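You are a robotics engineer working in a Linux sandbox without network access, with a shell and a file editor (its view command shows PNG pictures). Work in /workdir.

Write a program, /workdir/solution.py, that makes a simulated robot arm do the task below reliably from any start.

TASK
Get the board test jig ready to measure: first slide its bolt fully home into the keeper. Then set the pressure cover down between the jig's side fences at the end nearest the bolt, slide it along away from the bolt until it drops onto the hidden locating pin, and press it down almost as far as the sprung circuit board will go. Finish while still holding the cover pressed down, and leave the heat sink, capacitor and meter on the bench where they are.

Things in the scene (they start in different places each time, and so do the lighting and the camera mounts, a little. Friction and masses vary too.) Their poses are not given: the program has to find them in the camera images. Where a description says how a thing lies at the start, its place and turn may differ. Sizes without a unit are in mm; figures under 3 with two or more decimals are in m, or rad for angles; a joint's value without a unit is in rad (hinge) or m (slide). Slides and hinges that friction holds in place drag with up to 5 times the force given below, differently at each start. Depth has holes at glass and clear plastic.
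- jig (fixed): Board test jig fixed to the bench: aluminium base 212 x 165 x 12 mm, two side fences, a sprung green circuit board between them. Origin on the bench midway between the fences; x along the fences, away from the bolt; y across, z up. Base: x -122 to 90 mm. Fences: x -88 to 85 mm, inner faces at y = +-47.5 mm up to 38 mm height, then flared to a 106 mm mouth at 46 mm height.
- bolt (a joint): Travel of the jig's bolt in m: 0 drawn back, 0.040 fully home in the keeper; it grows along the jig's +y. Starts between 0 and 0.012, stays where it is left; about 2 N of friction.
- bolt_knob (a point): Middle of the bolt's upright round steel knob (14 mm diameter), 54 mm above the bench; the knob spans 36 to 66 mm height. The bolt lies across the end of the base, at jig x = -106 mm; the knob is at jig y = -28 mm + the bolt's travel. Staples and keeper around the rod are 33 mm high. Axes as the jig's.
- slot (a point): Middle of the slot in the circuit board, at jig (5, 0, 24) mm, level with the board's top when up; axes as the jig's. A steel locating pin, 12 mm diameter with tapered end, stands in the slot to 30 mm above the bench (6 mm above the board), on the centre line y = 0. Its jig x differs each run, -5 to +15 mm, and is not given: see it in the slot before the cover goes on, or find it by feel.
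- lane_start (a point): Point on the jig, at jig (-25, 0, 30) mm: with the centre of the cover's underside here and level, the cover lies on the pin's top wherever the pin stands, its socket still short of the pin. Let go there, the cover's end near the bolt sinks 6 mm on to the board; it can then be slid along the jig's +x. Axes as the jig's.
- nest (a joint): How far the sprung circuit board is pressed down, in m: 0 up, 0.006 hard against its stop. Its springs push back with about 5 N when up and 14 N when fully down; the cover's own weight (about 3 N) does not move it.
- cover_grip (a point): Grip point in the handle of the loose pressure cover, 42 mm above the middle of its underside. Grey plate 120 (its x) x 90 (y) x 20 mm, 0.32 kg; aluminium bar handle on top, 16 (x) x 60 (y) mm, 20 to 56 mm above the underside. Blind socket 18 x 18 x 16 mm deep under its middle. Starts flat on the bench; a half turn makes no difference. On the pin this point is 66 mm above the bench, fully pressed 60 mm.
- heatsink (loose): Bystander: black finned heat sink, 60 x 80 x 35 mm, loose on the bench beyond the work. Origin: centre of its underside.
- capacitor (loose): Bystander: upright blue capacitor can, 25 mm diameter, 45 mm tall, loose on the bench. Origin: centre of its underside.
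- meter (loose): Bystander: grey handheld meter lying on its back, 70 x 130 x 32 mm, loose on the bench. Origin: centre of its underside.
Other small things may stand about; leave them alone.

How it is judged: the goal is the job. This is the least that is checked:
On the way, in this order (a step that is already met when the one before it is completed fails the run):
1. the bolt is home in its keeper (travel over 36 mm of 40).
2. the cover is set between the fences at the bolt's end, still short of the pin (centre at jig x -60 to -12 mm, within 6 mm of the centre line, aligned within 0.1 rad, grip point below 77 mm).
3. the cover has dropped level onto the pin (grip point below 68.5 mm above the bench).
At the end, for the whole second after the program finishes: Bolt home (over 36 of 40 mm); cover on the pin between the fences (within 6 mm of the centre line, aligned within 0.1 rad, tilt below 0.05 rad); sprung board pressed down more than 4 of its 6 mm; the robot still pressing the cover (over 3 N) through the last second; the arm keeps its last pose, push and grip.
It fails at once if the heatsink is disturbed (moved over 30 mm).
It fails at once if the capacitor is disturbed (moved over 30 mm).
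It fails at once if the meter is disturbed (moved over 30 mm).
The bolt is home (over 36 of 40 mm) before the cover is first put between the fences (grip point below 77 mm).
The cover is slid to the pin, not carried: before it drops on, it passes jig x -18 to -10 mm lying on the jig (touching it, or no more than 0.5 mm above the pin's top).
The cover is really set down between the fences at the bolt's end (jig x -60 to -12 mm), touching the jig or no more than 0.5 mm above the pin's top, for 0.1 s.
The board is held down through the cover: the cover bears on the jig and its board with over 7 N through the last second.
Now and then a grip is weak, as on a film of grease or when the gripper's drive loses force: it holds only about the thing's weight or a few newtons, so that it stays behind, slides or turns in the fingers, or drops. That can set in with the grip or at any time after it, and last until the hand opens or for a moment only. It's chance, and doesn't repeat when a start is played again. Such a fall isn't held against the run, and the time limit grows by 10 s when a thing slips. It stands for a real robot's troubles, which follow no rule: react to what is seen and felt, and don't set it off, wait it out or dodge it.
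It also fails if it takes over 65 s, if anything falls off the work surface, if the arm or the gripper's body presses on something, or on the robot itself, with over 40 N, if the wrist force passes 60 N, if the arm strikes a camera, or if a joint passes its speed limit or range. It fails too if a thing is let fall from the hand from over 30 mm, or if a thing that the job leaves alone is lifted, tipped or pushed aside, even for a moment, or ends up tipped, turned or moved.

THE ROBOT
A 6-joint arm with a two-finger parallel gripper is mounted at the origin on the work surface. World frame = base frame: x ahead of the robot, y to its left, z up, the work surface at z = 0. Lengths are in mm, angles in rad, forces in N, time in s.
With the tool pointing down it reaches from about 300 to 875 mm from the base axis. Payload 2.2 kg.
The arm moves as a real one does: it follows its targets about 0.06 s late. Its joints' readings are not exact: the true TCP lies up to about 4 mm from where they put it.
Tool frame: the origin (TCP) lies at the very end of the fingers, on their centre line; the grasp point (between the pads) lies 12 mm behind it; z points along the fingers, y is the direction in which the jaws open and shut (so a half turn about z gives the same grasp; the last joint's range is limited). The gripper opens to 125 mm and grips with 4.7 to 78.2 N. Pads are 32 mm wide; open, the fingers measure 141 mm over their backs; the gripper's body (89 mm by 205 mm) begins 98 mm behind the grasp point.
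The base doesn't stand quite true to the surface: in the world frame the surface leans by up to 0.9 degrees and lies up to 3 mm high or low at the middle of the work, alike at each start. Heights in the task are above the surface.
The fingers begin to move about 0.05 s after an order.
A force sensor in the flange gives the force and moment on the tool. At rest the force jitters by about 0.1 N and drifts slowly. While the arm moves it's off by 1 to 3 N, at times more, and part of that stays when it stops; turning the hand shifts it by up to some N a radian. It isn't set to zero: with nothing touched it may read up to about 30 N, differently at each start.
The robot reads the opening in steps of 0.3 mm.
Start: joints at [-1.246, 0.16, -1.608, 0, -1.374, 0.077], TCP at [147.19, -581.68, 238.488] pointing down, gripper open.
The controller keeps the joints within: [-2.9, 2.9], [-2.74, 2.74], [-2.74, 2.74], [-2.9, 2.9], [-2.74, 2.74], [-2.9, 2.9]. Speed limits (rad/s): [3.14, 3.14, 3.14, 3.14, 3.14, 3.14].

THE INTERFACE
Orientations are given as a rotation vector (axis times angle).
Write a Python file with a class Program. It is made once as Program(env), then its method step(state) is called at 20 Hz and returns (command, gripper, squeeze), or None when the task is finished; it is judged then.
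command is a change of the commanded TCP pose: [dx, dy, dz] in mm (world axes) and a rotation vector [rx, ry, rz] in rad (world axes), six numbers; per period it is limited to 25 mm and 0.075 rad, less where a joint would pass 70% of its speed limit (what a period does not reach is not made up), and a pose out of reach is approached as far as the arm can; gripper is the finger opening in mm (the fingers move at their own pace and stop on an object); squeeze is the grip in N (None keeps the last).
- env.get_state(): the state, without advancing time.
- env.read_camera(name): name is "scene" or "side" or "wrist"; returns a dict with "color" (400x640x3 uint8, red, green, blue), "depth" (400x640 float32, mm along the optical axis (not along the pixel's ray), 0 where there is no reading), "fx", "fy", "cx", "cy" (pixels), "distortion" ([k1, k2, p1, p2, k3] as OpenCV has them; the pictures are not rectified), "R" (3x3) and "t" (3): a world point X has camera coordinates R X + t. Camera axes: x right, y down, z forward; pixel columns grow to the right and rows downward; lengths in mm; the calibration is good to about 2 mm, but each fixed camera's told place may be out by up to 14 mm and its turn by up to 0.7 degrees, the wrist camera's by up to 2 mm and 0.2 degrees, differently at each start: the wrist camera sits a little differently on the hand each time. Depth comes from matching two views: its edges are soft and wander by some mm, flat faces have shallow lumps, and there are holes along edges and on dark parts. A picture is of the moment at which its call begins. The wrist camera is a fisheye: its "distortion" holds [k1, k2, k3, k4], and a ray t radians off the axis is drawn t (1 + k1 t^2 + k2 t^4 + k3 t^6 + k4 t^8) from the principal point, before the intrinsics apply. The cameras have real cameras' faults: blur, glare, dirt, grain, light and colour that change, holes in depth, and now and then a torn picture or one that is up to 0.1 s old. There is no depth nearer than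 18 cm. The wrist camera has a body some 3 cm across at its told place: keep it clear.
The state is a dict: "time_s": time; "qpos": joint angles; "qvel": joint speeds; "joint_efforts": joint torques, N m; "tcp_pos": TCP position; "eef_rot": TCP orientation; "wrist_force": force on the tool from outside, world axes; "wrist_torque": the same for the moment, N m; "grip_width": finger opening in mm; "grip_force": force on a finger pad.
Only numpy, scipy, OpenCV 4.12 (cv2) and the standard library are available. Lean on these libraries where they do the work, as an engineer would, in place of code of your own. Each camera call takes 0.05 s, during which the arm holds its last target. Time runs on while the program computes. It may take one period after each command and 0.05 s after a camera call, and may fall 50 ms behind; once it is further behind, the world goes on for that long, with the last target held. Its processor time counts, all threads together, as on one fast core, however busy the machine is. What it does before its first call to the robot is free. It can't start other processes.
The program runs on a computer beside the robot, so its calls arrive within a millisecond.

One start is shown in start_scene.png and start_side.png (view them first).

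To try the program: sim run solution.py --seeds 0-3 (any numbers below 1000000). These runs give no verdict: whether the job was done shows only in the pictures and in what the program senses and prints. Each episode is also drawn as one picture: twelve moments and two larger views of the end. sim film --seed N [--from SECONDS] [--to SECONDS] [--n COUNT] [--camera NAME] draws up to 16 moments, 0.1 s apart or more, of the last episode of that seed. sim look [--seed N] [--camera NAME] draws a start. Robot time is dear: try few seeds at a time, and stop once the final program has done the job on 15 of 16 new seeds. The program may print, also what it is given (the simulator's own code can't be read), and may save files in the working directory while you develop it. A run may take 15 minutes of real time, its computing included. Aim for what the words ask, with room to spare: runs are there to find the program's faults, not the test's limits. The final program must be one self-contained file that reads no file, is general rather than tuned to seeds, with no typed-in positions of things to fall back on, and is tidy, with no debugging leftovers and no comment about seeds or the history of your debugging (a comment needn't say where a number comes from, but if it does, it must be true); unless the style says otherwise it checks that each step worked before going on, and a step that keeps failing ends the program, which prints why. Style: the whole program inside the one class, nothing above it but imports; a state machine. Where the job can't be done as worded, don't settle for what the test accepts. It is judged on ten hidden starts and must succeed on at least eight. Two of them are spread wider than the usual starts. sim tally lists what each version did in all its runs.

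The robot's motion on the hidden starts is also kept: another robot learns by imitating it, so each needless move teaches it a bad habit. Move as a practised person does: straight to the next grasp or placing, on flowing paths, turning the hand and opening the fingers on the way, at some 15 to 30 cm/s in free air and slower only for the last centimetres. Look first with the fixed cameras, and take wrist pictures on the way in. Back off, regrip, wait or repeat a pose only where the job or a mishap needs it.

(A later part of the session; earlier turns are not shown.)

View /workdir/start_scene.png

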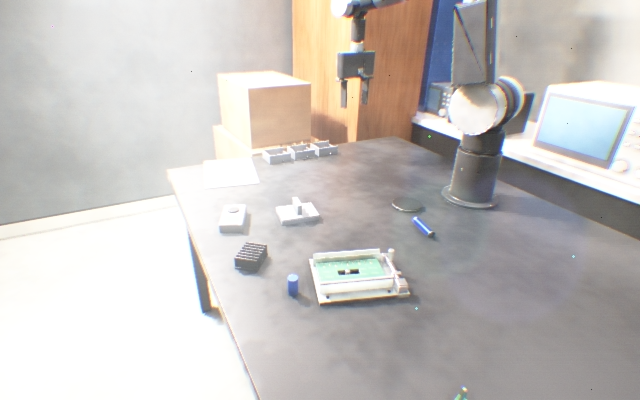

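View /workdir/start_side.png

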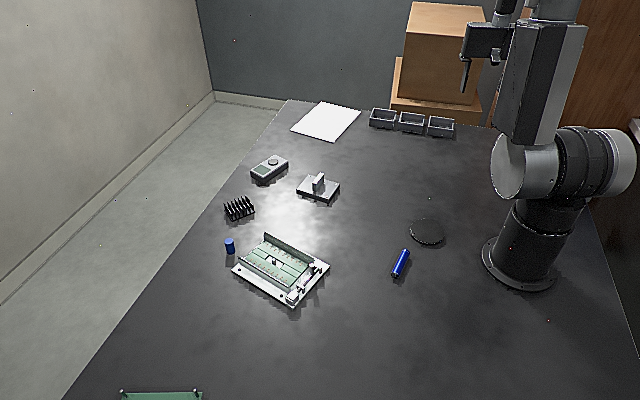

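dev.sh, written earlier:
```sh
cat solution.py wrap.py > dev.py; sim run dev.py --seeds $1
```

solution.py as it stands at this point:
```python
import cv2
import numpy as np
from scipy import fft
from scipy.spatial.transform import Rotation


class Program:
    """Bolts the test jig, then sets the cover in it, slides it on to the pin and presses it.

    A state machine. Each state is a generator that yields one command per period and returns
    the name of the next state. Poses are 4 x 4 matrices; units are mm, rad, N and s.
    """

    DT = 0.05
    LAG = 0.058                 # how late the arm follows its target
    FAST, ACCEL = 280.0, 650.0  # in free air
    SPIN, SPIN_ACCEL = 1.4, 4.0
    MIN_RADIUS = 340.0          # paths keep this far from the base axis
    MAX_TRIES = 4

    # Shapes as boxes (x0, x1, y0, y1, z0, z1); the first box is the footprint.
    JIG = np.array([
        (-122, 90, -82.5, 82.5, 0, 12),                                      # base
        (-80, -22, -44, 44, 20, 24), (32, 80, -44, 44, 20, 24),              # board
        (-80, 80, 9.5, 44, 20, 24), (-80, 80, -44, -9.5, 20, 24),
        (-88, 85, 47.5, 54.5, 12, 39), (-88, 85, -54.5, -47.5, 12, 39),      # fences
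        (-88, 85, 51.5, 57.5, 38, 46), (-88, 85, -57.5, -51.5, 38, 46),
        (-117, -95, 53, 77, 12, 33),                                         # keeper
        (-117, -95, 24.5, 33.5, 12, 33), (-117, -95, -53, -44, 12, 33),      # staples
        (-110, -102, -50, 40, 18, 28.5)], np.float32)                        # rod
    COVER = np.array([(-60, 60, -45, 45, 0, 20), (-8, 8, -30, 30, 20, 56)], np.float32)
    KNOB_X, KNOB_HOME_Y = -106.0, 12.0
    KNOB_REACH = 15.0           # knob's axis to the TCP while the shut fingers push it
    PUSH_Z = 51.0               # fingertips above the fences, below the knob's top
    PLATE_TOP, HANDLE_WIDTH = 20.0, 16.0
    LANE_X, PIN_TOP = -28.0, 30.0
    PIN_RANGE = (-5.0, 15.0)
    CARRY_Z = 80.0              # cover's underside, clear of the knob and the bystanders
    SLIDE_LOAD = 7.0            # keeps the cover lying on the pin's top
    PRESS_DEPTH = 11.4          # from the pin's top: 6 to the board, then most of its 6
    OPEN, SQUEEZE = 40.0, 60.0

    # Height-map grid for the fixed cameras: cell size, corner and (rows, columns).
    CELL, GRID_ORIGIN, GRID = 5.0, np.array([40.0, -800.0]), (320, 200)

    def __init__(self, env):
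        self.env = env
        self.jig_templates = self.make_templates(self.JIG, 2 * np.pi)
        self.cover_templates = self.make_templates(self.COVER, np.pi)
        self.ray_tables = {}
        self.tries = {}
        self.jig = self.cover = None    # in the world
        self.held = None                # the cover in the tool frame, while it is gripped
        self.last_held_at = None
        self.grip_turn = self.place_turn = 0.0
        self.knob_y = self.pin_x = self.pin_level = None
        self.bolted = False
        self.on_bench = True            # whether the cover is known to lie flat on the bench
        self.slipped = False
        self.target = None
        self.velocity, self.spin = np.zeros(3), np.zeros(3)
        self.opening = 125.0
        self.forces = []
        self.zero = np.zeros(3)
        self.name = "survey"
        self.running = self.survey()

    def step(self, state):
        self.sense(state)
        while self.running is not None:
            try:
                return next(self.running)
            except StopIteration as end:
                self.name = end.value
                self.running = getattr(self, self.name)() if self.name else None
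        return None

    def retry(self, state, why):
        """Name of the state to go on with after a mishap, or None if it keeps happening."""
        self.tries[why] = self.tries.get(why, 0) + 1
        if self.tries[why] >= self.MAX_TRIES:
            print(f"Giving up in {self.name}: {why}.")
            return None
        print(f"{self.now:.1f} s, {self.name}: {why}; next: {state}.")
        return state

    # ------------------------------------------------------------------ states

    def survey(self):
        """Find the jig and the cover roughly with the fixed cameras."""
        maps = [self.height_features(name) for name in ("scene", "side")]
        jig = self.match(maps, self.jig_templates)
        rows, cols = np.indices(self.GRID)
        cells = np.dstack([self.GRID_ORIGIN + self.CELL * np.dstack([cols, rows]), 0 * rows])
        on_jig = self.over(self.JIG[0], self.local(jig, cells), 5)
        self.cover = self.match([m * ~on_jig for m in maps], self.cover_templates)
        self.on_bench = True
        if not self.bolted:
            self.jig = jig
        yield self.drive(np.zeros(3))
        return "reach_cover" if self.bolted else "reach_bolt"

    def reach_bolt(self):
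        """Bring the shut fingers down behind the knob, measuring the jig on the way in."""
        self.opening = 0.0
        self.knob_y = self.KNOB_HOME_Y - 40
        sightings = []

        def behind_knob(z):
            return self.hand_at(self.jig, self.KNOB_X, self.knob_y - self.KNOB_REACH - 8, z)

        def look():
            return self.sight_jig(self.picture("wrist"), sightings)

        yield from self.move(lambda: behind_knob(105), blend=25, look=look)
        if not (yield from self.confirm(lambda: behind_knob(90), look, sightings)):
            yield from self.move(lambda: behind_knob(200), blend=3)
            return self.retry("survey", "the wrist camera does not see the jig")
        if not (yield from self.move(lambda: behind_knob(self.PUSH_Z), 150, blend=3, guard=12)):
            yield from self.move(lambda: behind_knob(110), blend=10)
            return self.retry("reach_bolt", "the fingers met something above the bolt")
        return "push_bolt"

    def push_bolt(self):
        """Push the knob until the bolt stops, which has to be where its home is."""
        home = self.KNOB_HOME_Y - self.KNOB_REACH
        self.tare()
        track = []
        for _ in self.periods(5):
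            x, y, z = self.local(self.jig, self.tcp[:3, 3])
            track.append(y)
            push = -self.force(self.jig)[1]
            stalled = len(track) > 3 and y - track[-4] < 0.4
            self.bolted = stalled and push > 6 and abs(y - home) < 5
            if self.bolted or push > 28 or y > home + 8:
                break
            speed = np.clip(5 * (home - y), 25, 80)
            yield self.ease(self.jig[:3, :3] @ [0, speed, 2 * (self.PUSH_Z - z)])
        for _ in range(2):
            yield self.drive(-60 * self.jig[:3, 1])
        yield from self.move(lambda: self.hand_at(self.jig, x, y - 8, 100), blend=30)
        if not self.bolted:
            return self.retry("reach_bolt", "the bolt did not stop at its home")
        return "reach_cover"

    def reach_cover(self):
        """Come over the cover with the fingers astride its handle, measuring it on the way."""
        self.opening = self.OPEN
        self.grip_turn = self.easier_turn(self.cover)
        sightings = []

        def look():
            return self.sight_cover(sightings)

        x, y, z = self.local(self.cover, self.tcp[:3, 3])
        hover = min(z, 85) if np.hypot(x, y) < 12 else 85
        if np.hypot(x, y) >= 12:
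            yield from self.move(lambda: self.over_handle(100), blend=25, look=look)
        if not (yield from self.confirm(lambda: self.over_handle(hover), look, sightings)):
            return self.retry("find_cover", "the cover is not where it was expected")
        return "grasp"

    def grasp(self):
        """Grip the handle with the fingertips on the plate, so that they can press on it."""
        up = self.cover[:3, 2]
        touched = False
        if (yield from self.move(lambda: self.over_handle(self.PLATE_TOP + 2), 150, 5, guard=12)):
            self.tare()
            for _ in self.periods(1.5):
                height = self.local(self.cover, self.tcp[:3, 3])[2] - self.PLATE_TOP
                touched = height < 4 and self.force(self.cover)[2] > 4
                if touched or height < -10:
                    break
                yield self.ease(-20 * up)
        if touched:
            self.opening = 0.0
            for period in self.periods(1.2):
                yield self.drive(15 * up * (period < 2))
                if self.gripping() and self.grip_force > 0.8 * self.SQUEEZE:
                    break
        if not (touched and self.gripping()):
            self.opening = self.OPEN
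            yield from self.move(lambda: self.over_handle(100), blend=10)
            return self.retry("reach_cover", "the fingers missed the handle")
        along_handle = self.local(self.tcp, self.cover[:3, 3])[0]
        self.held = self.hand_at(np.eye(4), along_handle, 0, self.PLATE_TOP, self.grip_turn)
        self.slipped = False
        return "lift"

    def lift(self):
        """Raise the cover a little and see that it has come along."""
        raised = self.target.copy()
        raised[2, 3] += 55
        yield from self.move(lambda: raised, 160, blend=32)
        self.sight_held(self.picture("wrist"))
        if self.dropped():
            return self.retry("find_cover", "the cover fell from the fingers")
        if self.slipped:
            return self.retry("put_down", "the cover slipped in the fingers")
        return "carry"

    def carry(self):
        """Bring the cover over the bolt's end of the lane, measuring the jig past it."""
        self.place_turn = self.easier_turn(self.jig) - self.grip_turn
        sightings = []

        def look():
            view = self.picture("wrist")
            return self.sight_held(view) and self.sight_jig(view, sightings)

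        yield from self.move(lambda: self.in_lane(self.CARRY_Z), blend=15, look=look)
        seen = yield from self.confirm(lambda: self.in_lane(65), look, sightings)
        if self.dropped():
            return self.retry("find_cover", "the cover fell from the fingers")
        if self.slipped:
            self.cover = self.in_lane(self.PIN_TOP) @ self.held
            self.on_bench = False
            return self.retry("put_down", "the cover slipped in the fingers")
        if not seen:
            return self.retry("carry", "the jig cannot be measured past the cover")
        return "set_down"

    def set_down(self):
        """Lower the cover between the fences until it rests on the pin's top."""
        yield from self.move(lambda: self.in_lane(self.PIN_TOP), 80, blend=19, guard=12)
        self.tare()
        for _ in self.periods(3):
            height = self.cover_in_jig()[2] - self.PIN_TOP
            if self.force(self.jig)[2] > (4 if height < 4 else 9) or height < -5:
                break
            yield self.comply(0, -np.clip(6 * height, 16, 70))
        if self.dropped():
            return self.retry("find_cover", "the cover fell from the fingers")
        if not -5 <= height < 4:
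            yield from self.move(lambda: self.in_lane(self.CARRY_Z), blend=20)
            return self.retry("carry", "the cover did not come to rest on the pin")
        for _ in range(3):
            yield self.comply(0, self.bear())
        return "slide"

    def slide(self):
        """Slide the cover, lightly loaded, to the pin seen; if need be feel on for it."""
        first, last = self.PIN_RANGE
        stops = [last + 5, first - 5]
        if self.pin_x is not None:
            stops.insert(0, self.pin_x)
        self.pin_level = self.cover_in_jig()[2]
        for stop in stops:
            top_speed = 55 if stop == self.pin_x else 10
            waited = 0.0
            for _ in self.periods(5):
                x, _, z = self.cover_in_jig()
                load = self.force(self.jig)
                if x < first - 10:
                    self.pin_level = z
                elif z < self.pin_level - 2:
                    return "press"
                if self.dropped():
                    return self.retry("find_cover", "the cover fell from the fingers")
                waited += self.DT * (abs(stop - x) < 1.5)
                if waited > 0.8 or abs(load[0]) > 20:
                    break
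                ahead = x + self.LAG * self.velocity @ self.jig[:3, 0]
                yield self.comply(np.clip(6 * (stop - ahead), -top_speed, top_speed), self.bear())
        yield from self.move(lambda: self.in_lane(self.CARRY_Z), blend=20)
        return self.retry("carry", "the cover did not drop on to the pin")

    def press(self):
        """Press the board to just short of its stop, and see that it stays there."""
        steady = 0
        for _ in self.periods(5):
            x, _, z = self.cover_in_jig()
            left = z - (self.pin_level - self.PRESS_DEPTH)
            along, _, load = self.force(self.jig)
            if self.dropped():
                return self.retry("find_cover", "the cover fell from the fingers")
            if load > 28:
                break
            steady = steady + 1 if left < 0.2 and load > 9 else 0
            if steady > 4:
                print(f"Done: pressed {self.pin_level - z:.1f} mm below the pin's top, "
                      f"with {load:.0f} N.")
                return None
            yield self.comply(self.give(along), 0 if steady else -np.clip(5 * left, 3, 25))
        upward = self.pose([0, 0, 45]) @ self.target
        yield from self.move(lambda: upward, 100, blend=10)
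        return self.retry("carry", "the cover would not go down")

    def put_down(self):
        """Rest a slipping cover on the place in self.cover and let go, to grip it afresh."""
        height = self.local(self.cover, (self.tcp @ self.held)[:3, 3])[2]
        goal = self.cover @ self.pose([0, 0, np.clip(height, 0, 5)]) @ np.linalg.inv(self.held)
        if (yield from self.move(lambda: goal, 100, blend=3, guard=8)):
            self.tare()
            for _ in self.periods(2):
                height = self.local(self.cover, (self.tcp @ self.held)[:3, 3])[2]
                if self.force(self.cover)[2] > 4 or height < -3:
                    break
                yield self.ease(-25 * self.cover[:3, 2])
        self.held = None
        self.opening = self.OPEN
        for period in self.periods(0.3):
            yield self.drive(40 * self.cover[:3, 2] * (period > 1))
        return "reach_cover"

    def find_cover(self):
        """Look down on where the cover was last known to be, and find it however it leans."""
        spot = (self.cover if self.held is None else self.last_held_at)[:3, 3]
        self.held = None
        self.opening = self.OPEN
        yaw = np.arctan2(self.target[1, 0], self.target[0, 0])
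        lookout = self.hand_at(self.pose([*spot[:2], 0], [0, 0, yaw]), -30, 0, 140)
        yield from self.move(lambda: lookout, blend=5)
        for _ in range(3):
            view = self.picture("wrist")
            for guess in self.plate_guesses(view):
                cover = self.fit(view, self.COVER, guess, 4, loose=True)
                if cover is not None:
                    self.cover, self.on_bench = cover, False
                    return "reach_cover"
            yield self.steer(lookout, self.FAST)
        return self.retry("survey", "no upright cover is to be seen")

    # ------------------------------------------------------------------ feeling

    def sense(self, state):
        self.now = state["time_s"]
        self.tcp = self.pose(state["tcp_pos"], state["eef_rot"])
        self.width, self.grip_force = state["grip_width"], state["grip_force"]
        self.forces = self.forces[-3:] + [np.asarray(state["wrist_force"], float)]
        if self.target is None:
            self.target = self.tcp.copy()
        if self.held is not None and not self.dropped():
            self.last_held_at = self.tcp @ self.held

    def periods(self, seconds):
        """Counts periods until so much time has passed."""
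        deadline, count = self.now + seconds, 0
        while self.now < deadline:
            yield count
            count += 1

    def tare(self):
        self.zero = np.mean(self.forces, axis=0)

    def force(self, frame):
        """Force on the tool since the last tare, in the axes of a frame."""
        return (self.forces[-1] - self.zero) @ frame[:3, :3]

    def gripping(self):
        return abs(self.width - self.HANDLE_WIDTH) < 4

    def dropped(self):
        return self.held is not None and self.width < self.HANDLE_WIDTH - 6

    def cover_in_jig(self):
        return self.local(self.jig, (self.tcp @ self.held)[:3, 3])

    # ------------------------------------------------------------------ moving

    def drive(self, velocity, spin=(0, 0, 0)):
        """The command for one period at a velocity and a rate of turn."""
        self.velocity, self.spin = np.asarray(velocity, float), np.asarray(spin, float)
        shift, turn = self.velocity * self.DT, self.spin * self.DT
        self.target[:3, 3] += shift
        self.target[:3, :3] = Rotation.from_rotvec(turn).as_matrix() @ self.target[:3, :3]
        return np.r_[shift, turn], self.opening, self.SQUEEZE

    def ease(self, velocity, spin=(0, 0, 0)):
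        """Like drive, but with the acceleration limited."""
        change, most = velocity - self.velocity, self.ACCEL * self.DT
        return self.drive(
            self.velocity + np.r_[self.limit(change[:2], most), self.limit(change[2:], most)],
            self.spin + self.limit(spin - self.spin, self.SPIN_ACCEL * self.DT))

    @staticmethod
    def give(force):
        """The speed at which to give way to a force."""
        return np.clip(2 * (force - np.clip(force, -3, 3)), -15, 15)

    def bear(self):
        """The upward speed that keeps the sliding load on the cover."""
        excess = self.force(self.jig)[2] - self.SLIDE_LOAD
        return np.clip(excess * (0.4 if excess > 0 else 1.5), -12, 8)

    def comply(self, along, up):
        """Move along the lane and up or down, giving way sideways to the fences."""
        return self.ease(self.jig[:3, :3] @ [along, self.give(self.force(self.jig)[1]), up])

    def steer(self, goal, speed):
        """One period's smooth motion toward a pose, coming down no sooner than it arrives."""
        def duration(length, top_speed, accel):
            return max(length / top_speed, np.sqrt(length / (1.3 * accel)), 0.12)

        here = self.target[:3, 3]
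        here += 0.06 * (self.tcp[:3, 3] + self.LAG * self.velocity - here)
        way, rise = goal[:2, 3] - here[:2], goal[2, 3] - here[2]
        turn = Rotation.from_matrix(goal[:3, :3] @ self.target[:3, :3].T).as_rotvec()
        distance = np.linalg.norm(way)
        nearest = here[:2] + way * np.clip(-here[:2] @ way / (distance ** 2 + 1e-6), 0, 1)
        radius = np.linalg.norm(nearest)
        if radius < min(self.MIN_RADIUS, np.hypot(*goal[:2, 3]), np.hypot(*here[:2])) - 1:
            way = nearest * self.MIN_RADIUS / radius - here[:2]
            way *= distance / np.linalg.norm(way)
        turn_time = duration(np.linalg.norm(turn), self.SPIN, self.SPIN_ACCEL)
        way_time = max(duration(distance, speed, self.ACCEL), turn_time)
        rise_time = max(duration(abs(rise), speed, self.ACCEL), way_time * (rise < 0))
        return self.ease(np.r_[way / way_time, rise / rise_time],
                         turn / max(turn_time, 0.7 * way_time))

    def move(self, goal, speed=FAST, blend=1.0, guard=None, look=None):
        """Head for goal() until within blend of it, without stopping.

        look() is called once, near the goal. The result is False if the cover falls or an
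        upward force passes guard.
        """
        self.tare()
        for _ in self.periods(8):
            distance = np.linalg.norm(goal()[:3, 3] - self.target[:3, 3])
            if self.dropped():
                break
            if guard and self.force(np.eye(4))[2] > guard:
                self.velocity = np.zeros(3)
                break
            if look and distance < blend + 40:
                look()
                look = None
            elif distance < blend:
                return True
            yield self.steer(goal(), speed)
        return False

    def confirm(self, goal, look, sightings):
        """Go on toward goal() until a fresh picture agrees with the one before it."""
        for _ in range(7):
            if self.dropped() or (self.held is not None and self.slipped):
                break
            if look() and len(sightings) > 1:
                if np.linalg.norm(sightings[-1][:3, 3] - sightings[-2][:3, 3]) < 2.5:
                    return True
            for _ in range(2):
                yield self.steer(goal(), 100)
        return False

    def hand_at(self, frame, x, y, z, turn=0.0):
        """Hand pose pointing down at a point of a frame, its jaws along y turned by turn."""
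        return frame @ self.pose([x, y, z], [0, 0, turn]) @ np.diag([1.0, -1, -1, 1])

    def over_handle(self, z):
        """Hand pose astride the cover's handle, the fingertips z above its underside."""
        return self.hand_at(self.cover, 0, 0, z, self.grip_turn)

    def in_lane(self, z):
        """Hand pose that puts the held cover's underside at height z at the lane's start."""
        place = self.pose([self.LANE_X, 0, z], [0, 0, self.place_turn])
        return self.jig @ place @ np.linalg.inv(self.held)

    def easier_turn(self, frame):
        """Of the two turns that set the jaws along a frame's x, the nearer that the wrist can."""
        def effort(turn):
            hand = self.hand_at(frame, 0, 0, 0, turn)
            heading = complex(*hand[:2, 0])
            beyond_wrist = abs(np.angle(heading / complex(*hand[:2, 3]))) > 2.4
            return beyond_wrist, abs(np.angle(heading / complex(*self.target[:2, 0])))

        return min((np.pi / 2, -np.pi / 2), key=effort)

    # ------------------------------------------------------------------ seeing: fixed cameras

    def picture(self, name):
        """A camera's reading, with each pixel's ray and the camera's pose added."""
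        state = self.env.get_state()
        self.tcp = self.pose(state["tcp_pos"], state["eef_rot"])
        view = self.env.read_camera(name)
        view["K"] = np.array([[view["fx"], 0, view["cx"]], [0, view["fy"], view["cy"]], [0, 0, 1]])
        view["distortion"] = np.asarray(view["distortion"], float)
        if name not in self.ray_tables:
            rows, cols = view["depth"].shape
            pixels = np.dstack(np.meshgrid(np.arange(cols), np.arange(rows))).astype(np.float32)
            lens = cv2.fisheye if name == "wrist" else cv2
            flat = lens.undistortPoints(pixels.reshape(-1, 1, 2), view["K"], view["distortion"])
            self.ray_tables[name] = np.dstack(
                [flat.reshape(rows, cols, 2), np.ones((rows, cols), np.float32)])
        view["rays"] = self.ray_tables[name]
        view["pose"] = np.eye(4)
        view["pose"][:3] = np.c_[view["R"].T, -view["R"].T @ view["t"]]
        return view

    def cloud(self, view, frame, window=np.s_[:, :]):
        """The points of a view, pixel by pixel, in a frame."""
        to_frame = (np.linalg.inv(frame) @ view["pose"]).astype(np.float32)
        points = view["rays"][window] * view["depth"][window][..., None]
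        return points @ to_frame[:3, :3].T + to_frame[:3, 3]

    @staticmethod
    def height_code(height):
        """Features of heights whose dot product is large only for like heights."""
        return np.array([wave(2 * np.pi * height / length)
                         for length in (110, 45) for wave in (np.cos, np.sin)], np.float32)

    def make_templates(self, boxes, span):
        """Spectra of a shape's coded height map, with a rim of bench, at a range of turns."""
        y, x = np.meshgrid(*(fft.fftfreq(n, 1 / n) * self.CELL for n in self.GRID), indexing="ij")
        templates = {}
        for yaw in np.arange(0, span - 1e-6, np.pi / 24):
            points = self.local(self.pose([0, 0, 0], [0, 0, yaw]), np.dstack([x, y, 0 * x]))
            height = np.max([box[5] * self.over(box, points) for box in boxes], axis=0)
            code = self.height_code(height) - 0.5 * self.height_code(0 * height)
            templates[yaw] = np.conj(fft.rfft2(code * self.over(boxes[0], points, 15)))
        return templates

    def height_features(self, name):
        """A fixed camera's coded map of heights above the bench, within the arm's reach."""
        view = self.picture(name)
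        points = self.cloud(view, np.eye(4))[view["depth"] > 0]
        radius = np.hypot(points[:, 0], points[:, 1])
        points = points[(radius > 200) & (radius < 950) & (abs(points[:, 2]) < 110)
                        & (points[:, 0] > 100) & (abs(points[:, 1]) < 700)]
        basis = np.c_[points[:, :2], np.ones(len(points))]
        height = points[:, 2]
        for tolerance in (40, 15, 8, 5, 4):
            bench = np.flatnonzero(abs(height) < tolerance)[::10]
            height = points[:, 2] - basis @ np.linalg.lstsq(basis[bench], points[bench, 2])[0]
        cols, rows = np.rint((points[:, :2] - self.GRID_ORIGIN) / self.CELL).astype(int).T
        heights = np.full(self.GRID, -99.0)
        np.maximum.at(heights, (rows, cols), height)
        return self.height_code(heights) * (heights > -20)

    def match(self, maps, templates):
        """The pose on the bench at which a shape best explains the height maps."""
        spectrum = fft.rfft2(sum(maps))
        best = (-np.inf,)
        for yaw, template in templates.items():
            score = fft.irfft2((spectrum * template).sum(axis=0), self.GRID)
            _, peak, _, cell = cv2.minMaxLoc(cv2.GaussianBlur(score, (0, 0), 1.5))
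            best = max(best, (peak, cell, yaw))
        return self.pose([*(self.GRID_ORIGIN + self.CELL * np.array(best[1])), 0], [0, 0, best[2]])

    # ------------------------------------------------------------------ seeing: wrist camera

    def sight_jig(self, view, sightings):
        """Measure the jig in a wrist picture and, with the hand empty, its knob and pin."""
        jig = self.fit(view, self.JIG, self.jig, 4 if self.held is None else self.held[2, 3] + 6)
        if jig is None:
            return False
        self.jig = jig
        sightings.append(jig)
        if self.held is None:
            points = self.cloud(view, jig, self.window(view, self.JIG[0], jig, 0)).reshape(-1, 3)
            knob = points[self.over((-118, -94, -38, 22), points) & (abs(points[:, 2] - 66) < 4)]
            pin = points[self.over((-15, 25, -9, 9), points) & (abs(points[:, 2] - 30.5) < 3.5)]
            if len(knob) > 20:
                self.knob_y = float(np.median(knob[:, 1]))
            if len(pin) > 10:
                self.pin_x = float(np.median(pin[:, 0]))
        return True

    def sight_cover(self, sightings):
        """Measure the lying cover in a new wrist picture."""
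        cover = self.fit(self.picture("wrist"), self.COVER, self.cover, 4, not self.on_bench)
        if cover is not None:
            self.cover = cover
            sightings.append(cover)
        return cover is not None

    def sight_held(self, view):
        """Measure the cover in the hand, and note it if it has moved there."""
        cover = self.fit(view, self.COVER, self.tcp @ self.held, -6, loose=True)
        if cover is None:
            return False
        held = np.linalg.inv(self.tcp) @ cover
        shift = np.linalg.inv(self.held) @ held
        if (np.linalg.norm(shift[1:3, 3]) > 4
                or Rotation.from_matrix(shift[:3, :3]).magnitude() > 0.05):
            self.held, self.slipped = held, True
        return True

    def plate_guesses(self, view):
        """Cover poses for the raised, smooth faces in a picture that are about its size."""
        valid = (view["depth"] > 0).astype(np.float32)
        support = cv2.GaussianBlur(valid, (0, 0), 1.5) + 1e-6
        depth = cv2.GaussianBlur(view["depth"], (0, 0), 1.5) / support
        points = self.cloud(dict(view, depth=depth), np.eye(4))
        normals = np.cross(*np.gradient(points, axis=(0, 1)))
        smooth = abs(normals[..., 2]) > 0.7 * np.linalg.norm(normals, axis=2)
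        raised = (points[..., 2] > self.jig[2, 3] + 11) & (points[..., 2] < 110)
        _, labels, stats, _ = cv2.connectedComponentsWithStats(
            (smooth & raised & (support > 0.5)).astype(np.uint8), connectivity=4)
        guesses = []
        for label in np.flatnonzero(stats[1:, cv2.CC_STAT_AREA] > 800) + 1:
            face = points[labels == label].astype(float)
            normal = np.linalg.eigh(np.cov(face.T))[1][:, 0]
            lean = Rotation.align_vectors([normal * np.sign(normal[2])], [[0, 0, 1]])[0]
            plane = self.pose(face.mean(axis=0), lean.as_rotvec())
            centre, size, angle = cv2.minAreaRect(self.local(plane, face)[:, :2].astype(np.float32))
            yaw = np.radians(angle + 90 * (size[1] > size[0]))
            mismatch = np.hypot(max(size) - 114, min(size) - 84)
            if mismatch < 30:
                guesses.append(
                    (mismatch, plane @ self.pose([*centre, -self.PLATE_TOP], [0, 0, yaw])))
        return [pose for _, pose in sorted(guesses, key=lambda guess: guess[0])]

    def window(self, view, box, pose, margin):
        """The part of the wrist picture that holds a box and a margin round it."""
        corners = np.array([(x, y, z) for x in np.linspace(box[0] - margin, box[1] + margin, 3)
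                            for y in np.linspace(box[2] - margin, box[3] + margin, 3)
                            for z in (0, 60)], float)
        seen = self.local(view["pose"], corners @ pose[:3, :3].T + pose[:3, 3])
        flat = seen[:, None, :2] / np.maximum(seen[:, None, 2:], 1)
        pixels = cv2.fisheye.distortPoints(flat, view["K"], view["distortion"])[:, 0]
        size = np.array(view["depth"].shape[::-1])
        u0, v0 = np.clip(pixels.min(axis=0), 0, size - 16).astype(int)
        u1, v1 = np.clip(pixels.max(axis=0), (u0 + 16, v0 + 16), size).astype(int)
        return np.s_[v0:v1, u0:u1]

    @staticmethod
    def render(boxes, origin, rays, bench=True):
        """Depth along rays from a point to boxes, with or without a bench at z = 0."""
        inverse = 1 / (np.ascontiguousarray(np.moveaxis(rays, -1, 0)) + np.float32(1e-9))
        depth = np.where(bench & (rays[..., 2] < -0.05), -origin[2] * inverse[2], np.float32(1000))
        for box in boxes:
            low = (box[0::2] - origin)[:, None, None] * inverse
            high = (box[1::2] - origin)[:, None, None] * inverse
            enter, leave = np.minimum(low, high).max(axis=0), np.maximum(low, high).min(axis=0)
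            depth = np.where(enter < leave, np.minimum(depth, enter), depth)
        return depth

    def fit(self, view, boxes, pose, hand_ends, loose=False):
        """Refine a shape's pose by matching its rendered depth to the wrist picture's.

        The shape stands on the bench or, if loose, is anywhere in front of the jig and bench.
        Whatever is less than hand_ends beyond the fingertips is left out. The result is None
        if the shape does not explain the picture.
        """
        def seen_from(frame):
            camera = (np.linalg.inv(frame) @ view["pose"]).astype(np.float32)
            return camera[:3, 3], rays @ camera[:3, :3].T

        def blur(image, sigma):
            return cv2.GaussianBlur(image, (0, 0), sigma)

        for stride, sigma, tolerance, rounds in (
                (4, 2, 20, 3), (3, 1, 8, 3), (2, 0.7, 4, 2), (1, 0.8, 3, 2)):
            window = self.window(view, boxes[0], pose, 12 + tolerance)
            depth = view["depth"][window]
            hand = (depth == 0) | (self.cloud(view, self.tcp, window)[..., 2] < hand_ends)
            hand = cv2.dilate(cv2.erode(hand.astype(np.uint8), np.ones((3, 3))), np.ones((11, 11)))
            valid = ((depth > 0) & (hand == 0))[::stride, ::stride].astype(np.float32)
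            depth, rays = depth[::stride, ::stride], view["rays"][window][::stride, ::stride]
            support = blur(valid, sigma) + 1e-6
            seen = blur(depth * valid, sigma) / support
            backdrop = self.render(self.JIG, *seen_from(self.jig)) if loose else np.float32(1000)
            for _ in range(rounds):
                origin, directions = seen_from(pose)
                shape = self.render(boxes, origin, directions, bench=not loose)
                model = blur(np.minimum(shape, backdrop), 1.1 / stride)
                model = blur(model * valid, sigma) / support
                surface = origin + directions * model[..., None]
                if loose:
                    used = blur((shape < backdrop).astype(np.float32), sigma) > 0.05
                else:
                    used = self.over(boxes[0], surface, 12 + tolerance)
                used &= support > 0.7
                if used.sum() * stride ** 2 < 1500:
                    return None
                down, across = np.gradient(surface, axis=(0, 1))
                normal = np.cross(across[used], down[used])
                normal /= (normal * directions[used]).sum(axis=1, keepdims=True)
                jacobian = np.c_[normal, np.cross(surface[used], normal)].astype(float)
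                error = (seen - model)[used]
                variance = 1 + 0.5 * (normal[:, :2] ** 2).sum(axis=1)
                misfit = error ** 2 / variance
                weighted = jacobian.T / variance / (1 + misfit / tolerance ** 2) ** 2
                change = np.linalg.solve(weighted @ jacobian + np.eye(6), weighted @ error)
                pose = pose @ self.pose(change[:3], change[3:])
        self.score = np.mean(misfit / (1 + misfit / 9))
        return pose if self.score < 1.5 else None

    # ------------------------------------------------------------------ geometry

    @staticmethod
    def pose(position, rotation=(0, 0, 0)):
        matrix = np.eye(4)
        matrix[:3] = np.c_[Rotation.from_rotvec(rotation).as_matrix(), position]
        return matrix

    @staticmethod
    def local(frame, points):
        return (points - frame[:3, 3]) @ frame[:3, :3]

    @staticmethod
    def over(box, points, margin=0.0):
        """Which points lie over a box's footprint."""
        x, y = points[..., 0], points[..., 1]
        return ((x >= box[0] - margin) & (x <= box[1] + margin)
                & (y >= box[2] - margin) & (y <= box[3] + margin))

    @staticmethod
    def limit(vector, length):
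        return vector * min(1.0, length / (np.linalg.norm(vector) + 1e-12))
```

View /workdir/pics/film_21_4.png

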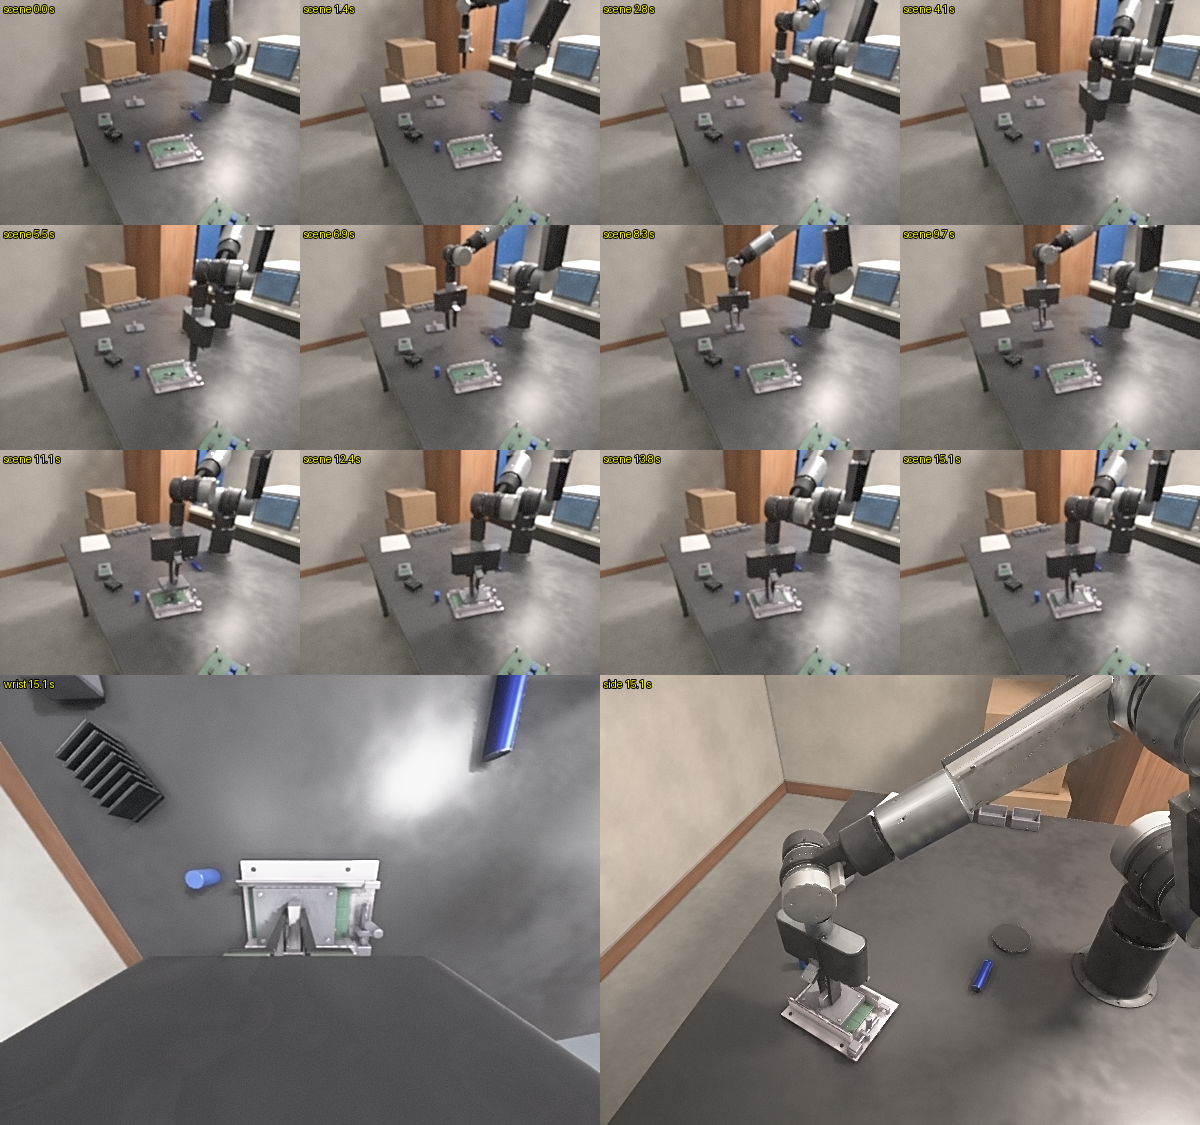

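```bash
cd /workdir; cat > ed.py <<'E'
s=open('solution.py').read()
def rep(a,b):
    global s
    assert s.count(a)==1,a
    s=s.replace(a,b)
rep("PUSH_Z = 51.0 ","PUSH_Z = 54.0 ")
rep("touched = height < 4 and","touched = height < 7 and")
rep("self.over_handle(self.PLATE_TOP + 2), 150, 5,","self.over_handle(self.PLATE_TOP + 4), 150, 5,")
rep("yield self.ease(-20 * up)","yield self.ease(-25 * up)")
rep('''        along_handle = self.local(self.tcp, self.cover[:3, 3])[0]
        self.held = self.hand_at(np.eye(4), along_handle, 0, self.PLATE_TOP, self.grip_turn)
''','''        along_handle, _, below = self.local(self.tcp, self.cover[:3, 3])
        self.held = self.as_gripped = self.hand_at(
            np.eye(4), along_handle, 0, below, self.grip_turn)
''')
rep("        self.last_held_at = None\n","        self.as_gripped = self.last_held_at = None\n")
rep('''        held = np.linalg.inv(self.tcp) @ cover
        shift = np.linalg.inv(self.held) @ held
        if (np.linalg.norm(shift[1:3, 3]) > 4
                or Rotation.from_matrix(shift[:3, :3]).magnitude() > 0.05):
            self.held, self.slipped = held, True
''','''        self.held = np.linalg.inv(self.tcp) @ cover
        shift = np.linalg.inv(self.as_gripped) @ self.held
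        self.slipped = (np.linalg.norm(shift[1:3, 3]) > 3
                        or Rotation.from_matrix(shift[:3, :3]).magnitude() > 0.05)
''')
rep("self.tcp @ self.held, -6,","self.tcp @ self.held, -10,")
rep('''"""Measure the cover in the hand, and note it if it has moved there."""''','''"""Measure the cover in the hand, so that the camera's errors cancel; note any slip."""''')
rep("> (4 if height < 4 else 9)","> (3.5 if height < 4 else 9)")
rep("-np.clip(6 * height, 16, 70)","-np.clip(5 * height, 12, 70)")
rep("(0.4 if excess > 0 else 1.5)","(0.7 if excess > 0 else 1.5)")
open('solution.py','w').write(s)
E
python3 ed.py; sh dev.sh 5-12 | grep -v drawn
```

```text
seed 5: ran (13.2 s)
  peaks (forces smoothed over 0.04 s; joint_speed as a share of its limit): {'wrist_N': 19.25, 'joint_speed': 0.26}
  printed:
    Done: pressed 11.4 mm below the pin's top, with 14 N.
    545_-255  survey@0.0 reach_bolt@0.1 push_bolt@2.4 reach_cover@3.7 grasp@5.3 lift@6.6 carry@6.8 set_down@8.5 slide@9.8 press@10.8 None@11.9
    end [15.6 -0.9 18.3] pin 13.6588134765625 29.63819302236627 F [-2.9  0.9 13.5]
seed 6: ran (14.5 s)
  peaks (forces smoothed over 0.04 s; joint_speed as a share of its limit): {'wrist_N': 18.41, 'joint_speed': 0.26}
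  printed:
    Done: pressed 11.3 mm below the pin's top, with 13 N.
    565_250  survey@0.0 reach_bolt@0.1 push_bolt@3.9 reach_cover@5.2 grasp@7.0 lift@8.3 carry@8.6 set_down@10.3 slide@11.6 press@12.1 None@13.2
    end [-3.2  1.2 18.2] pin -2.911741256713867 29.517074085104703 F [-3.2 -0.4 13. ]
seed 7: ran (13.65 s)
  peaks (forces smoothed over 0.04 s; joint_speed as a share of its limit): {'wrist_N': 19.03, 'joint_speed': 0.48}
  printed:
    Done: pressed 11.4 mm below the pin's top, with 13 N.
    500_-245  survey@0.0 reach_bolt@0.1 push_bolt@2.3 reach_cover@3.5 grasp@5.6 lift@7.0 carry@7.2 set_down@9.3 slide@10.6 press@11.3 None@12.3
    end [ 3.8 -0.6 18.2] pin 2.8558483123779297 29.60515013301464 F [-2.8  0.  13. ]
seed 8: ran (15.25 s)
  peaks (forces smoothed over 0.04 s; joint_speed as a share of its limit): {'wrist_N': 17.1, 'joint_speed': 0.23}
  printed:
    Done: pressed 11.5 mm below the pin's top, with 13 N.
    620_295  survey@0.0 reach_bolt@0.1 push_bolt@4.2 reach_cover@5.4 grasp@7.3 lift@8.6 carry@8.8 set_down@10.9 slide@12.1 press@12.7 None@13.9
    end [ 3.5  0.6 18.8] pin 4.0544891357421875 30.305301770914966 F [-2.6  0.2 13.1]
seed 9: ran (12.5 s, 0.05 s of it while the program computed)
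  peaks (forces smoothed over 0.04 s; joint_speed as a share of its limit): {'wrist_N': 18.72, 'joint_speed': 0.46}
  printed:
    Done: pressed 11.3 mm below the pin's top, with 13 N.
    610_-125  survey@0.0 reach_bolt@0.2 push_bolt@2.9 reach_cover@4.2 grasp@5.5 lift@6.8 carry@7.0 set_down@8.2 slide@9.4 press@10.1 None@11.2
    end [ 3.5 -1.  18.7] pin 3.126157760620117 29.99870568832955 F [-2.5  0.4 13.5]
seed 10: ran (14.75 s)
  peaks (forces smoothed over 0.04 s; joint_speed as a share of its limit): {'wrist_N': 17.89, 'joint_speed': 0.3}
  printed:
    Done: pressed 11.3 mm below the pin's top, with 14 N.
    535_240  survey@0.0 reach_bolt@0.1 push_bolt@3.9 reach_cover@5.1 grasp@6.8 lift@8.2 carry@8.4 set_down@10.2 slide@11.5 press@12.4 None@13.4
    end [13.8  0.9 17.8] pin 13.42740249633789 29.157523947072196 F [-3.2 -1.  13.7]
seed 11: ran (13.7 s)
  peaks (forces smoothed over 0.04 s; joint_speed as a share of its limit): {'wrist_N': 21.77, 'joint_speed': 0.53}
  printed:
    Done: pressed 11.4 mm below the pin's top, with 13 N.
    545_80  survey@0.0 reach_bolt@0.1 push_bolt@3.5 reach_cover@4.8 grasp@6.3 lift@7.7 carry@7.9 set_down@9.4 slide@10.6 press@11.3 None@12.4
    end [ 6.6  0.5 18.7] pin 6.80323600769043 30.06656823028637 F [-2.4 -0.3 13.1]
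seed 12: ran (14.45 s)
  peaks (forces smoothed over 0.04 s; joint_speed as a share of its limit): {'wrist_N': 18.27, 'joint_speed': 0.29}
  printed:
    Done: pressed 11.4 mm below the pin's top, with 13 N.
    635_-265  survey@0.0 reach_bolt@0.1 push_bolt@2.6 reach_cover@4.0 grasp@6.2 lift@7.3 carry@7.6 set_down@9.9 slide@11.1 press@11.9 None@13.2
    end [12.7 -1.5 18.9] pin 11.529226303100586 30.341770661243064 F [-3.2 -0.2 13.1]
8 run
```

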